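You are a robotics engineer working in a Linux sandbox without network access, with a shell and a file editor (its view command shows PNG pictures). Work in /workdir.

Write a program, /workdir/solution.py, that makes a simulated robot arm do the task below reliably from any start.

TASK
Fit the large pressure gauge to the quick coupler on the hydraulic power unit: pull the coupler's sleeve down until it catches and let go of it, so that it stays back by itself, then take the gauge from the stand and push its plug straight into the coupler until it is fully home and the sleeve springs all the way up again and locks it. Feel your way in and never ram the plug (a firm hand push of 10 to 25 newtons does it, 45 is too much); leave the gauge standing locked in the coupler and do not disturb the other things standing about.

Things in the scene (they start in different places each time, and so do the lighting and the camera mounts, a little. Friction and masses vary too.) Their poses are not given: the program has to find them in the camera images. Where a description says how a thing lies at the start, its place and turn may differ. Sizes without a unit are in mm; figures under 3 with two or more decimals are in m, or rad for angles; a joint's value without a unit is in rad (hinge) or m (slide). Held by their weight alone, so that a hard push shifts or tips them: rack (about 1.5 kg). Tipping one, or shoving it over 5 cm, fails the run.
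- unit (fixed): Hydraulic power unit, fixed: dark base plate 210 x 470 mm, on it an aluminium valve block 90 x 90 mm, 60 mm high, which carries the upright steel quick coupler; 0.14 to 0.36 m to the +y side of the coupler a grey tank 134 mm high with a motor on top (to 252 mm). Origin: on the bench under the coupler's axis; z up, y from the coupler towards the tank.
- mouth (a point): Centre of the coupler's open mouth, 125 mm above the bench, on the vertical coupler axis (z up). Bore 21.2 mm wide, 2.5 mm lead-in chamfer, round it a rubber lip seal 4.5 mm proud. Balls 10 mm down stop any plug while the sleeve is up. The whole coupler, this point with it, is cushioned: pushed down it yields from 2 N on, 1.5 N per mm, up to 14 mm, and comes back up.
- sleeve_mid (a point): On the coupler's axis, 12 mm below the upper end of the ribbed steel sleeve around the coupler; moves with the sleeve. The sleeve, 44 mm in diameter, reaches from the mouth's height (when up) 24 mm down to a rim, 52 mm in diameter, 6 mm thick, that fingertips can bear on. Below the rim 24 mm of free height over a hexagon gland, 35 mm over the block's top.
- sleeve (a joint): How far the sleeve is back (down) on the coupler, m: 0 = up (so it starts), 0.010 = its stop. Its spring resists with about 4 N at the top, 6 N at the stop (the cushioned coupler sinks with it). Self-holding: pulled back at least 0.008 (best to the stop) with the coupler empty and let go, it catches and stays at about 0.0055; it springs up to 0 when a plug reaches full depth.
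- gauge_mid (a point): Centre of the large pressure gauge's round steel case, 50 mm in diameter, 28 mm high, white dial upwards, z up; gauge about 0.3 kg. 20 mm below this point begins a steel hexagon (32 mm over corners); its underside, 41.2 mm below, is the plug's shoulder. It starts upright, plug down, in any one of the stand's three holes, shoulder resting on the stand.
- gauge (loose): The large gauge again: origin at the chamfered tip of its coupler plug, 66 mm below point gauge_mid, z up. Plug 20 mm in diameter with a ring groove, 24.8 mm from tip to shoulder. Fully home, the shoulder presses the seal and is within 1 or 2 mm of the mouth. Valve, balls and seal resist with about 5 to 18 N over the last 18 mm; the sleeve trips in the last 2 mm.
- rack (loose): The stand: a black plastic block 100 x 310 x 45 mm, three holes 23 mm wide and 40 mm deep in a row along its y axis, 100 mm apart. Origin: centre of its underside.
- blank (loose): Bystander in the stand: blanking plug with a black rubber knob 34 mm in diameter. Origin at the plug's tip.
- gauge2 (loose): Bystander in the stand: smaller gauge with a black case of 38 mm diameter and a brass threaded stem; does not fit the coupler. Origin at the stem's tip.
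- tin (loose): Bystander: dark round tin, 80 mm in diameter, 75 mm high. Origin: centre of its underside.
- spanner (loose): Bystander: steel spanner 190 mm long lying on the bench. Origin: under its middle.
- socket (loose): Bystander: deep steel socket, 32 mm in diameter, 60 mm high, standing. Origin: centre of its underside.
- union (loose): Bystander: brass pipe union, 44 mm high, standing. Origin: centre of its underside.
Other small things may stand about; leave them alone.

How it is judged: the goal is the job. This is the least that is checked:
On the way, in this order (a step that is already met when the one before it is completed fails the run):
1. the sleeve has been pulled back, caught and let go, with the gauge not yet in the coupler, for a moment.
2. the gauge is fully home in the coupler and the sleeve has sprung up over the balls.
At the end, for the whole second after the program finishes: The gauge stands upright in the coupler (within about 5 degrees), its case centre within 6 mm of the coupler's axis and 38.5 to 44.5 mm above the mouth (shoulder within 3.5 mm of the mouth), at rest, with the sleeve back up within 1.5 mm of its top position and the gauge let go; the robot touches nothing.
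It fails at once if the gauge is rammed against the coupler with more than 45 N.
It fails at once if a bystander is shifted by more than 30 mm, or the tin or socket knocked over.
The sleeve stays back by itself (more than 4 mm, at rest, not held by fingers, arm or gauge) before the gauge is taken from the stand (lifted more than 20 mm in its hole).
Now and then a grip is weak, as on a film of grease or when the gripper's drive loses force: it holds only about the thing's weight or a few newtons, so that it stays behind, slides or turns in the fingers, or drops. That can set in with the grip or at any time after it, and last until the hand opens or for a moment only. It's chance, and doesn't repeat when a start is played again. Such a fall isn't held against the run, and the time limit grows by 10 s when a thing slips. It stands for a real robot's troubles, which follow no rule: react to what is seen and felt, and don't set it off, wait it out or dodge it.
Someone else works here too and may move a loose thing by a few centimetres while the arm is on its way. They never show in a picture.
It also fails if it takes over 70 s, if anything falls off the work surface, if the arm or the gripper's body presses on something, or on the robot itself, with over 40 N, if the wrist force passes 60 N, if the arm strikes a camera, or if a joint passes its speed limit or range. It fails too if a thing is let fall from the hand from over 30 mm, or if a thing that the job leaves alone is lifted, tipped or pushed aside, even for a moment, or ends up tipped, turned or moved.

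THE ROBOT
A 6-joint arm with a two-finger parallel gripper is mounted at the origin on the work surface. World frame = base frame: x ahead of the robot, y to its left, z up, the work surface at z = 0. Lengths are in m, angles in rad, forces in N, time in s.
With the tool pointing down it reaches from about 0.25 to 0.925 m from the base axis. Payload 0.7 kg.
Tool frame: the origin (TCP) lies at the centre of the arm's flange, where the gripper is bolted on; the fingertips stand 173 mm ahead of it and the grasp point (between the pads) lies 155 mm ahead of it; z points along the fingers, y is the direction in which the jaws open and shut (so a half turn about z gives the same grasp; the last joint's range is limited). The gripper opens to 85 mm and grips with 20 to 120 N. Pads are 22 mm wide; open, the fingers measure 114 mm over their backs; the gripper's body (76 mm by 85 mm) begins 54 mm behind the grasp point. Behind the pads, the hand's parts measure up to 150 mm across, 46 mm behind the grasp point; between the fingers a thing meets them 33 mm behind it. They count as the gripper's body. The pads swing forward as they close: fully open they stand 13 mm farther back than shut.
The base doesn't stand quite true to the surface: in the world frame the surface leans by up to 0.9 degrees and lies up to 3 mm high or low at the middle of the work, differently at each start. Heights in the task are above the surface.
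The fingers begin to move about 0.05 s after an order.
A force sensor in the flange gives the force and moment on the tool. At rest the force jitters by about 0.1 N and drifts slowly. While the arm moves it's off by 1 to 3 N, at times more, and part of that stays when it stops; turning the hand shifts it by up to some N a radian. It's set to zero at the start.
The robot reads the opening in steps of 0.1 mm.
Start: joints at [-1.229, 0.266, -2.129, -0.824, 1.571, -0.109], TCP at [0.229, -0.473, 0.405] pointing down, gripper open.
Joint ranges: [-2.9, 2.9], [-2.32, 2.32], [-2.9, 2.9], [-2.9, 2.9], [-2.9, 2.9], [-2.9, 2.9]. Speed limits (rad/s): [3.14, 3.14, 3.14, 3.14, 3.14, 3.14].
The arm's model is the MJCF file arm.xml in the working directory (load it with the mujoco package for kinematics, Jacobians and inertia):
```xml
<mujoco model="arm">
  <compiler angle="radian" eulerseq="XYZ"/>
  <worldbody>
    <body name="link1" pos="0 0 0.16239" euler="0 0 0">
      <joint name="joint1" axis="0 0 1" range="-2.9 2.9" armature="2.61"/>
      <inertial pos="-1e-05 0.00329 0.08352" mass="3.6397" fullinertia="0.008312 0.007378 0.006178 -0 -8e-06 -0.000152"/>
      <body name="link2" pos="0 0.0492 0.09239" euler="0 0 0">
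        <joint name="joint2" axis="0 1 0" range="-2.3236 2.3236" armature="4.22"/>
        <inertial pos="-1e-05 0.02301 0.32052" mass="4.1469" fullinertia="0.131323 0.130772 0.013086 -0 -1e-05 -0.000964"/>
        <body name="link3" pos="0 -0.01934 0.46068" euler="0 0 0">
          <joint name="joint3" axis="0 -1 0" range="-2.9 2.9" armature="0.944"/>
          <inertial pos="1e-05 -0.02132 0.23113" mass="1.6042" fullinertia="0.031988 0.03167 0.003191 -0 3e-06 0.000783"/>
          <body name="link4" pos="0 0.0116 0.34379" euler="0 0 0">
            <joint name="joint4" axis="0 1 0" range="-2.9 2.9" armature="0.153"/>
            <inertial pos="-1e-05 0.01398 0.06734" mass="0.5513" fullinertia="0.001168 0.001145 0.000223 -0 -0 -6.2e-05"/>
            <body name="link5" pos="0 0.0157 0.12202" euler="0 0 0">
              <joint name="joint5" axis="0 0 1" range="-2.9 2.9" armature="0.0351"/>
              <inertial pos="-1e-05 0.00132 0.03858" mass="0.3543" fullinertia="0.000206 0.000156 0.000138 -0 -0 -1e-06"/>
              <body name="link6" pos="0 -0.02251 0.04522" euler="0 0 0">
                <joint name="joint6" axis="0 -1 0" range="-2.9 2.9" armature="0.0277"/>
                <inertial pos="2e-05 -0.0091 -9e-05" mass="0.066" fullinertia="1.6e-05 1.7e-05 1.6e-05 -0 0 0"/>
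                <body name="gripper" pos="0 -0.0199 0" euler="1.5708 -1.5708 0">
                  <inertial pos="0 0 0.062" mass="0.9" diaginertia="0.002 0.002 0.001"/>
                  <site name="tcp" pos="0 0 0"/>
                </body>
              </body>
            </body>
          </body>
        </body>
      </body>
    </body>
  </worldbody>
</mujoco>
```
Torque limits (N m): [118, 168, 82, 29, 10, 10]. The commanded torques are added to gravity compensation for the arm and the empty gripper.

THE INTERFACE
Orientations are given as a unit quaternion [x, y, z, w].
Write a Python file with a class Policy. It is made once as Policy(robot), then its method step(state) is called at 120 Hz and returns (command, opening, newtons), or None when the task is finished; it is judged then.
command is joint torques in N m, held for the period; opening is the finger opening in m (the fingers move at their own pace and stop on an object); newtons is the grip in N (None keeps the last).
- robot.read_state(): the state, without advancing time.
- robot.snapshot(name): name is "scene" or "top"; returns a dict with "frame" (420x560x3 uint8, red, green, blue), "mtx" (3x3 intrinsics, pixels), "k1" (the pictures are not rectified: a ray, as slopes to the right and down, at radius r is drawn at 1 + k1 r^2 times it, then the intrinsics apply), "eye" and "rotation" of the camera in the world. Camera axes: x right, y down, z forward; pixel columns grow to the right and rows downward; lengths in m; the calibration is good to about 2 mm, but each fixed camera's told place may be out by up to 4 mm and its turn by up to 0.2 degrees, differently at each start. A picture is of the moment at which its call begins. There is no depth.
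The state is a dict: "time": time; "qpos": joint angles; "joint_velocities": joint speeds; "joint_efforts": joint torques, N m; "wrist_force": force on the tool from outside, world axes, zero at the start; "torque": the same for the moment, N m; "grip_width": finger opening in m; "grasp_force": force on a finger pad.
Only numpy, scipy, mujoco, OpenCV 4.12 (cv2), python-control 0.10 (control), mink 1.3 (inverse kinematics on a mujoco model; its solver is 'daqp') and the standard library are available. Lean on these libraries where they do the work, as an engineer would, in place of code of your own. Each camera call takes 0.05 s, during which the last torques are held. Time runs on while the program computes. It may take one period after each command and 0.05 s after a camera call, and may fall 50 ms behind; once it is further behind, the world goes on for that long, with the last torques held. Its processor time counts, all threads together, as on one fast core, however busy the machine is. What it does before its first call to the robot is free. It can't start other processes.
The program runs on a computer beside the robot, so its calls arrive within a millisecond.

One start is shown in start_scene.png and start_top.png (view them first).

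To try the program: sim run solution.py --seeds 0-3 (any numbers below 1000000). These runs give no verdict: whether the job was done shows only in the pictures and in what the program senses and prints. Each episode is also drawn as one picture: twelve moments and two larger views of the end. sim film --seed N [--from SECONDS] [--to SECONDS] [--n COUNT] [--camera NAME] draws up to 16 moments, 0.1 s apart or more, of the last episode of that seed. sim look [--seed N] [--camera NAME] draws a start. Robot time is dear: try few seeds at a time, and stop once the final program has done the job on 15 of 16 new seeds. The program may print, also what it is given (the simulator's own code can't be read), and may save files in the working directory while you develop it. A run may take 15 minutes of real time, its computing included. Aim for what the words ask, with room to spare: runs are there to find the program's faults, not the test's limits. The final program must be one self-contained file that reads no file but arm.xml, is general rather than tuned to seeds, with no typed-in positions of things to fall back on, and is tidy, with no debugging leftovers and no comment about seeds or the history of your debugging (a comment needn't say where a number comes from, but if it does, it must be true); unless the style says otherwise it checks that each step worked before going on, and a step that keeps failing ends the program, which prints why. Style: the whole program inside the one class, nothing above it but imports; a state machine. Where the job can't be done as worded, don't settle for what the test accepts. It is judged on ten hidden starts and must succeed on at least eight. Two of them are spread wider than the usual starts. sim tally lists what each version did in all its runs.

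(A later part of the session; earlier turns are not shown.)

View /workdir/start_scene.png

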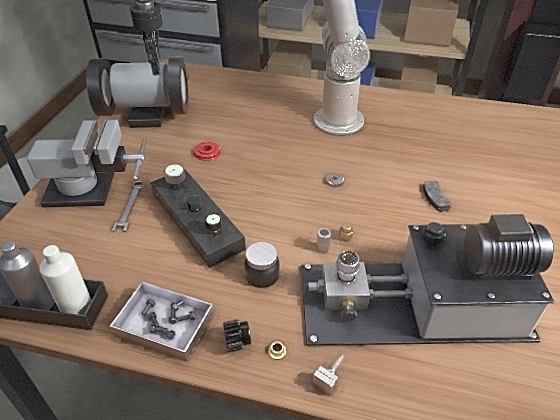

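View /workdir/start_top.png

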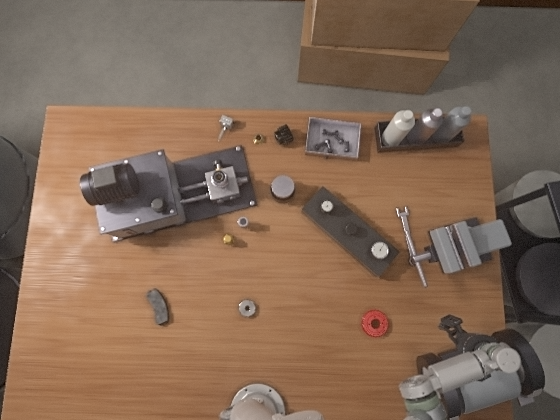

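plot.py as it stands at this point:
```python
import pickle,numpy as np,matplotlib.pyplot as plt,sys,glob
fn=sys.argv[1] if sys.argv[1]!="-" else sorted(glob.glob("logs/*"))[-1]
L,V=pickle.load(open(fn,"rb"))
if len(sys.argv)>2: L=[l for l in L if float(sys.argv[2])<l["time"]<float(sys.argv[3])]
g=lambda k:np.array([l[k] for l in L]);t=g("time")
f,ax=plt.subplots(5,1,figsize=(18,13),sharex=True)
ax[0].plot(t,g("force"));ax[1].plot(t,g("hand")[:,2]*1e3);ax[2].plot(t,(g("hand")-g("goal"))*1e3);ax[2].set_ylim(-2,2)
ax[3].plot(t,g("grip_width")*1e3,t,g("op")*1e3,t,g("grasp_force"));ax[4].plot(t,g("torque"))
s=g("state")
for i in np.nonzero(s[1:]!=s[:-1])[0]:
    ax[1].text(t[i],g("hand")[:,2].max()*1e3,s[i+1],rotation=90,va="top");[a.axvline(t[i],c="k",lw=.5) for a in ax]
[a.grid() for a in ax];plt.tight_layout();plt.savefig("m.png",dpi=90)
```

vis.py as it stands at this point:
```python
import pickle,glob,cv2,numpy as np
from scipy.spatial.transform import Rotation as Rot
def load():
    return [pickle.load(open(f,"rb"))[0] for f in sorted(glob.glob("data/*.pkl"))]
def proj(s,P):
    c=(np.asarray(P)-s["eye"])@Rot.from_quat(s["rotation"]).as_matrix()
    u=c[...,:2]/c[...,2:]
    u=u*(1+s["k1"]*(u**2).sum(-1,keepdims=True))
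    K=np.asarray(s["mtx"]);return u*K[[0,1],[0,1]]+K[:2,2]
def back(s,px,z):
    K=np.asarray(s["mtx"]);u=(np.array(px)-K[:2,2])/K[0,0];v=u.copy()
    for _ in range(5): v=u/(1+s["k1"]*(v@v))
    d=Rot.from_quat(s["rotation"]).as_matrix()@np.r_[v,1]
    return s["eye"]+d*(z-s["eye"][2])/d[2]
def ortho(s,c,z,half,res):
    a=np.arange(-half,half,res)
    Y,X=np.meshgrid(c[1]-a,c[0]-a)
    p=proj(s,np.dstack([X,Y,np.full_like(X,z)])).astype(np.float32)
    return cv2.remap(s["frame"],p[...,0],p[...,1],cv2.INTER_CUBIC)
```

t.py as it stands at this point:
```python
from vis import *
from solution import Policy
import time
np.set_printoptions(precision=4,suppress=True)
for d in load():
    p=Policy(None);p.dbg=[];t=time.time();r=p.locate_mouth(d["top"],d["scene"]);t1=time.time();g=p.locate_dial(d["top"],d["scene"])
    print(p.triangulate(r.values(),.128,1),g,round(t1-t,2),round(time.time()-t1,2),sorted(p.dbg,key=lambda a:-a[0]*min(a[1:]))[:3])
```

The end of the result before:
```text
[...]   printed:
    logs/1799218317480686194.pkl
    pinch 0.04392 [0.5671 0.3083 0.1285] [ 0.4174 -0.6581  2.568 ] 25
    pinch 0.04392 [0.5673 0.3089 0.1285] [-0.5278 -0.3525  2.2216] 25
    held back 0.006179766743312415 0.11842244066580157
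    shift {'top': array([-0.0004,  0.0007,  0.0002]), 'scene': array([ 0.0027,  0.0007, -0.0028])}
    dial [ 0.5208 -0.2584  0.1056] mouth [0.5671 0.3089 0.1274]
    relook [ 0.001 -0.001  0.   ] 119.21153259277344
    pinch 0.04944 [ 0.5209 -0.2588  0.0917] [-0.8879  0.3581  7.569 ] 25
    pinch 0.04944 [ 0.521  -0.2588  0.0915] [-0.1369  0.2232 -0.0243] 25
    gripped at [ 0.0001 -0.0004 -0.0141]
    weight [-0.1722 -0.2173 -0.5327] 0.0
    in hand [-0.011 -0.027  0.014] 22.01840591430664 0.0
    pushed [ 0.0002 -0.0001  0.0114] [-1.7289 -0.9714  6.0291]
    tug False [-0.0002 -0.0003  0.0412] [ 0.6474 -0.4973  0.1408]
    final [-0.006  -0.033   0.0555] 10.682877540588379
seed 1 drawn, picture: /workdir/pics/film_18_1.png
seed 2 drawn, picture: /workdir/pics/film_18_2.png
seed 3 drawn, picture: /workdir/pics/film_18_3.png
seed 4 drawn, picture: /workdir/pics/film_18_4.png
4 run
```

```bash
cd /workdir; python plot.py logs/1799218317480686194.pkl 17 28; cp m.png m2.png; python plot.py logs/1799218317503830608.pkl 26 33; cp m.png m3.png; cat > t.py <<'E'
from vis import *
rows=[]
for f in sorted(glob.glob("logs/*")):
    L,V=pickle.load(open(f,"rb"));r=[]
    for t,st,n,v,h in V:
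        if st in("reach_gauge","carry_gauge","let_go"):
            s=v[0];q=proj(s,h-[0,0,{"reach_gauge":.03,"carry_gauge":0,"let_go":.07}[st]]).astype(int)
            r.append(cv2.resize(s["frame"][q[1]-40:q[1]+50,q[0]-45:q[0]+45],(340,340),interpolation=cv2.INTER_CUBIC))
    rows.append(np.vstack(r))
cv2.imwrite("m.png",np.hstack(rows)[...,::-1])
E
python t.py
```

View /workdir/m2.png

View /workdir/m3.png

View /workdir/m.png

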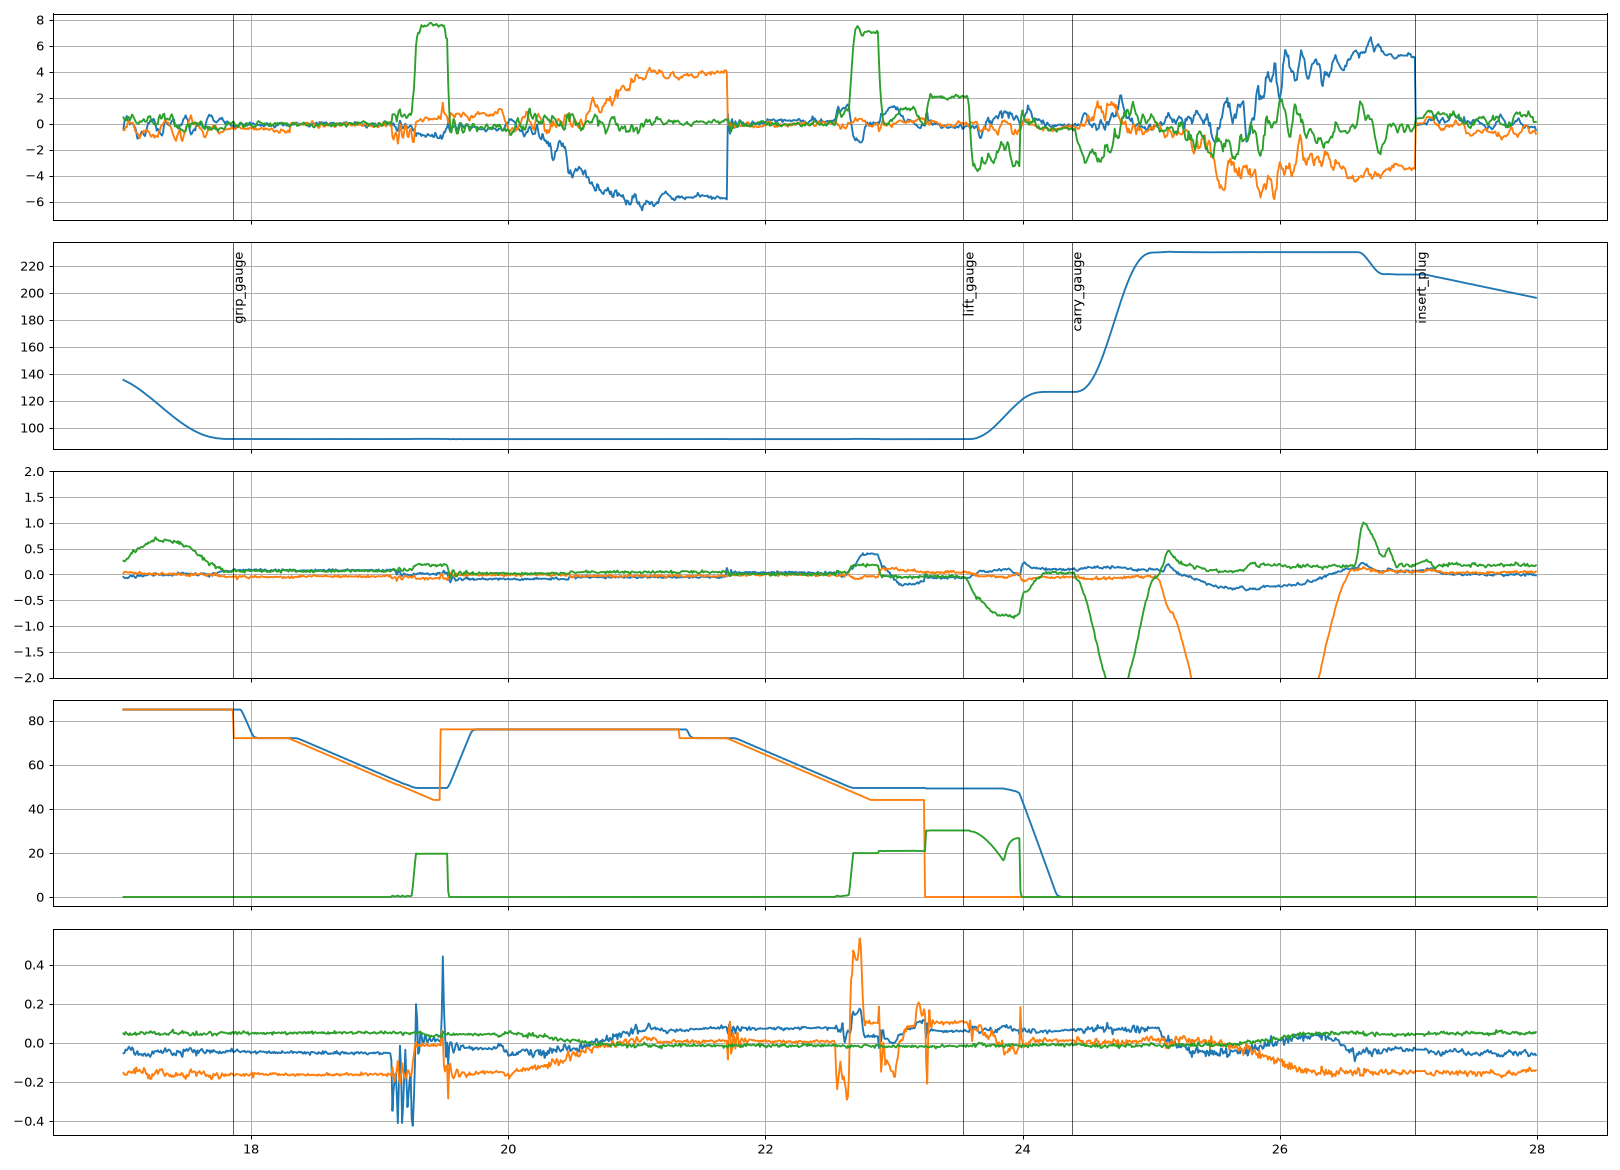

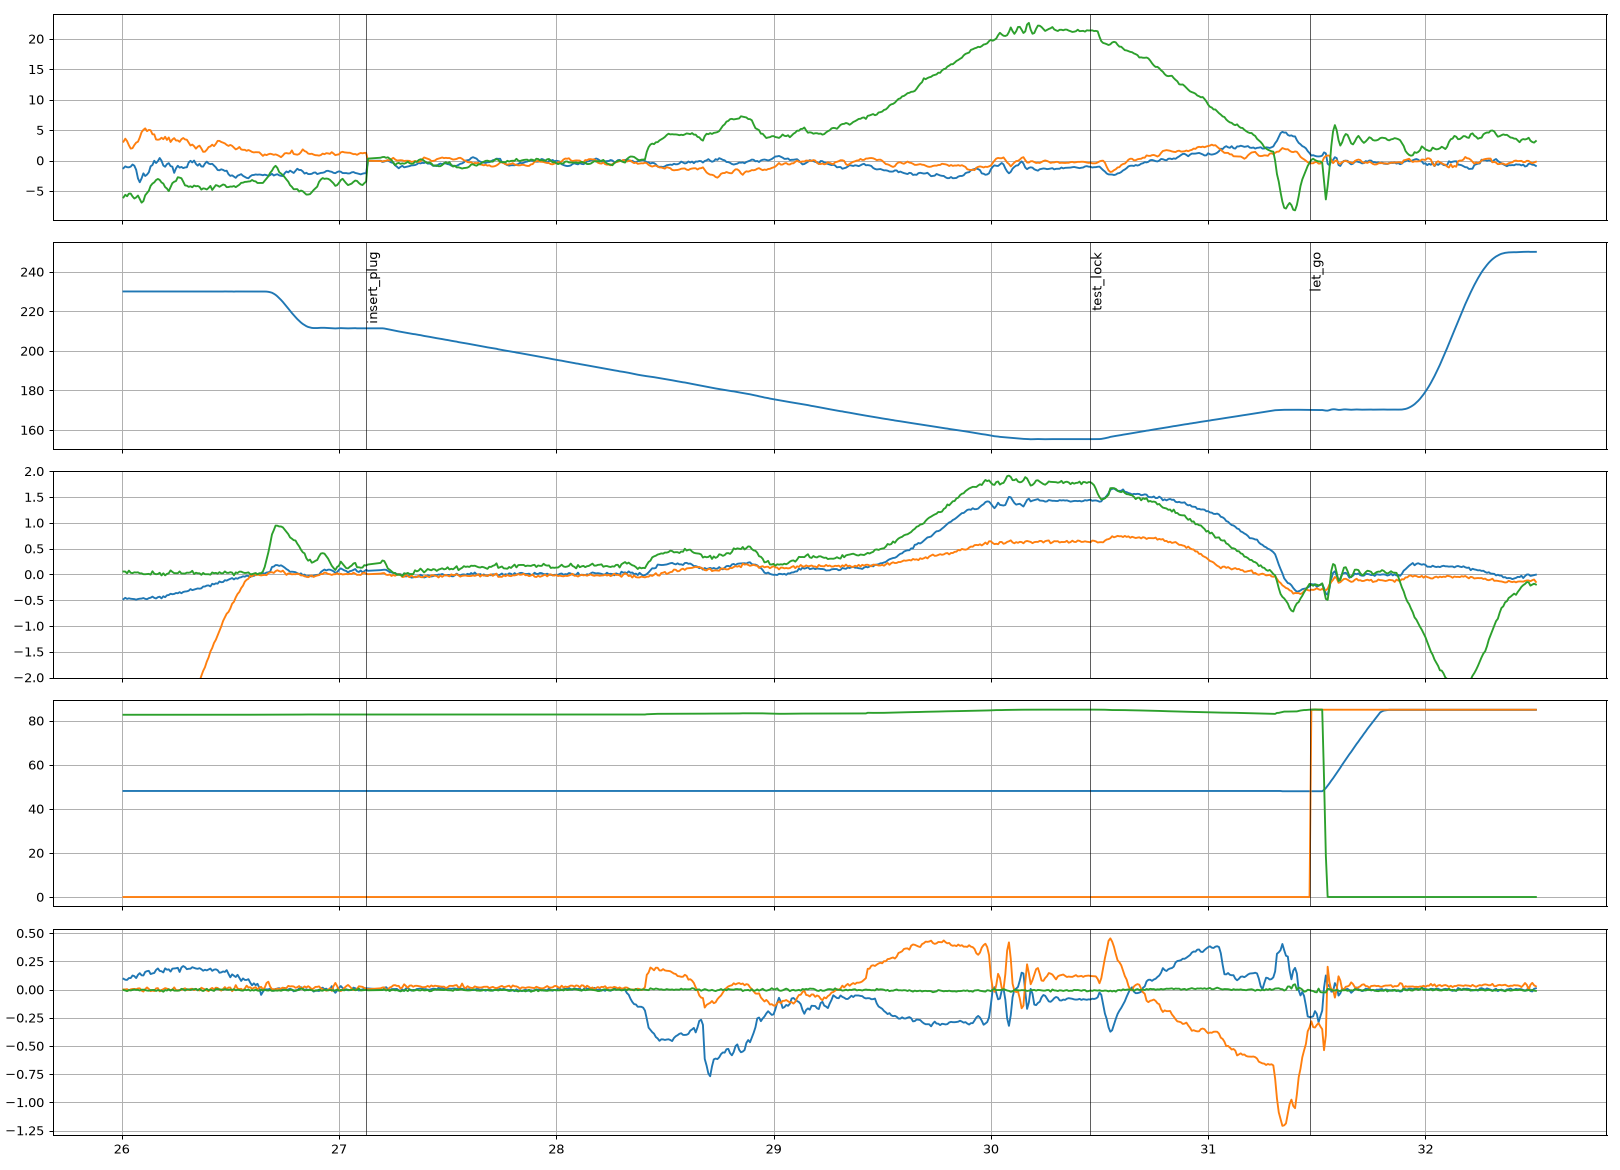

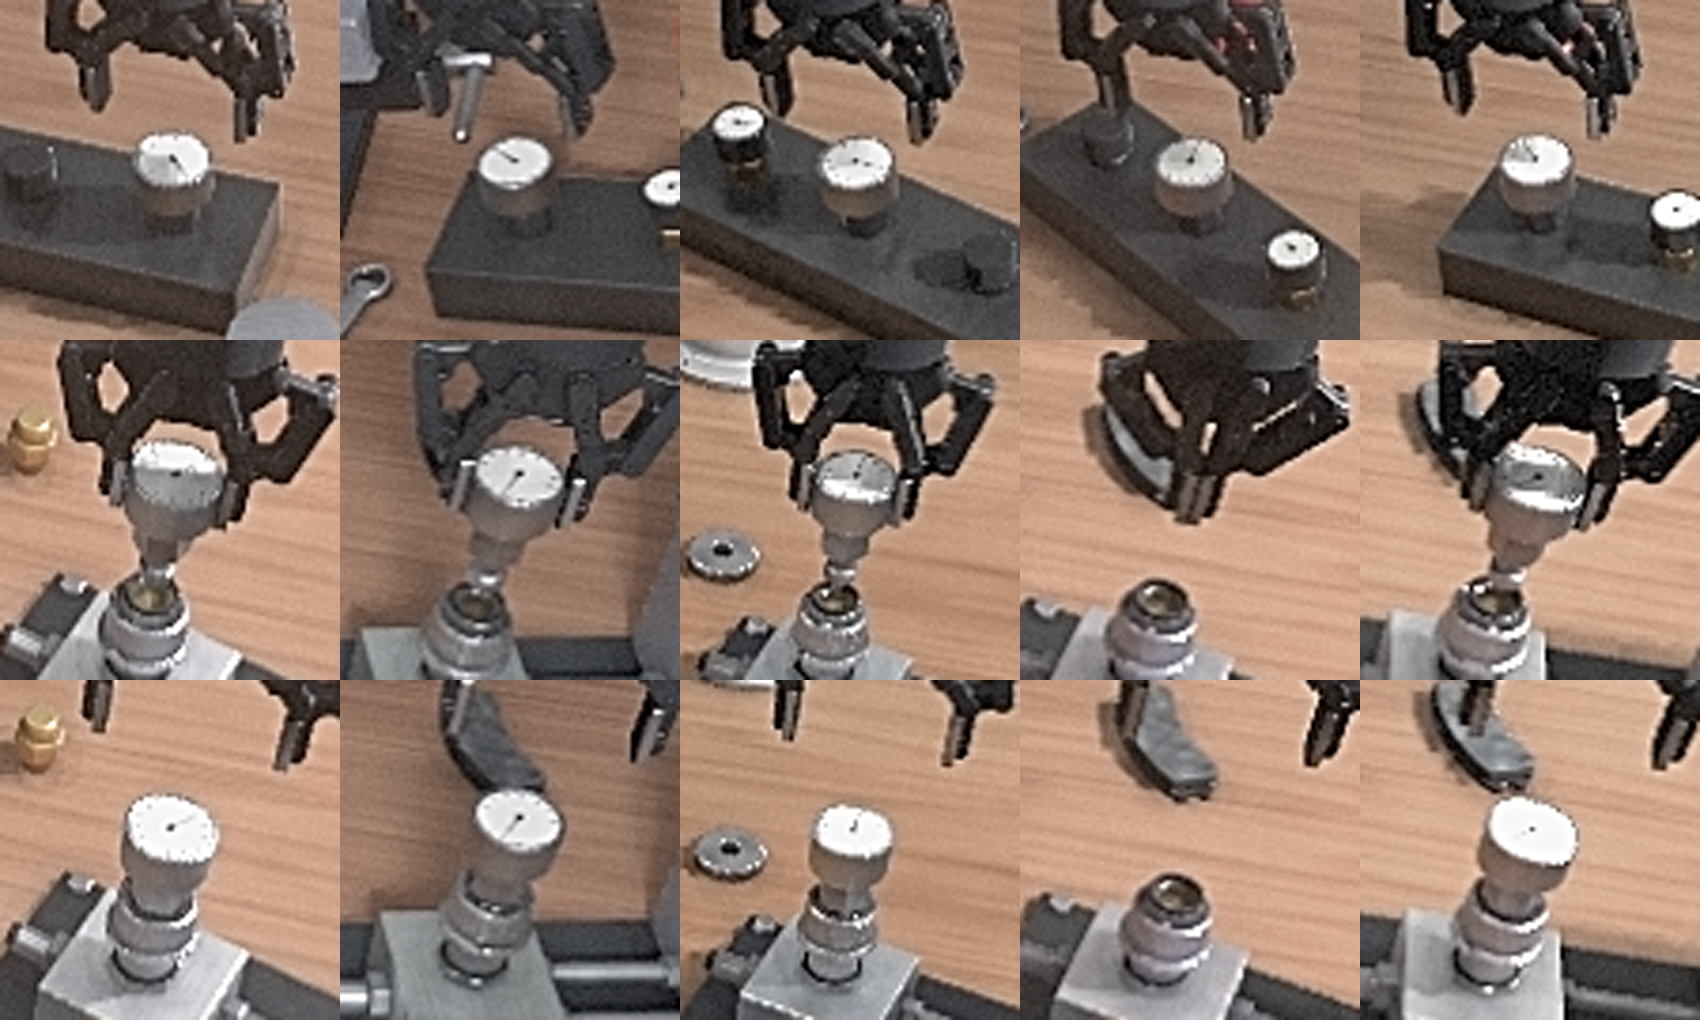

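```bash
cd /workdir; python plot.py logs/1799218317339494433.pkl 20 36
```

View /workdir/m.png

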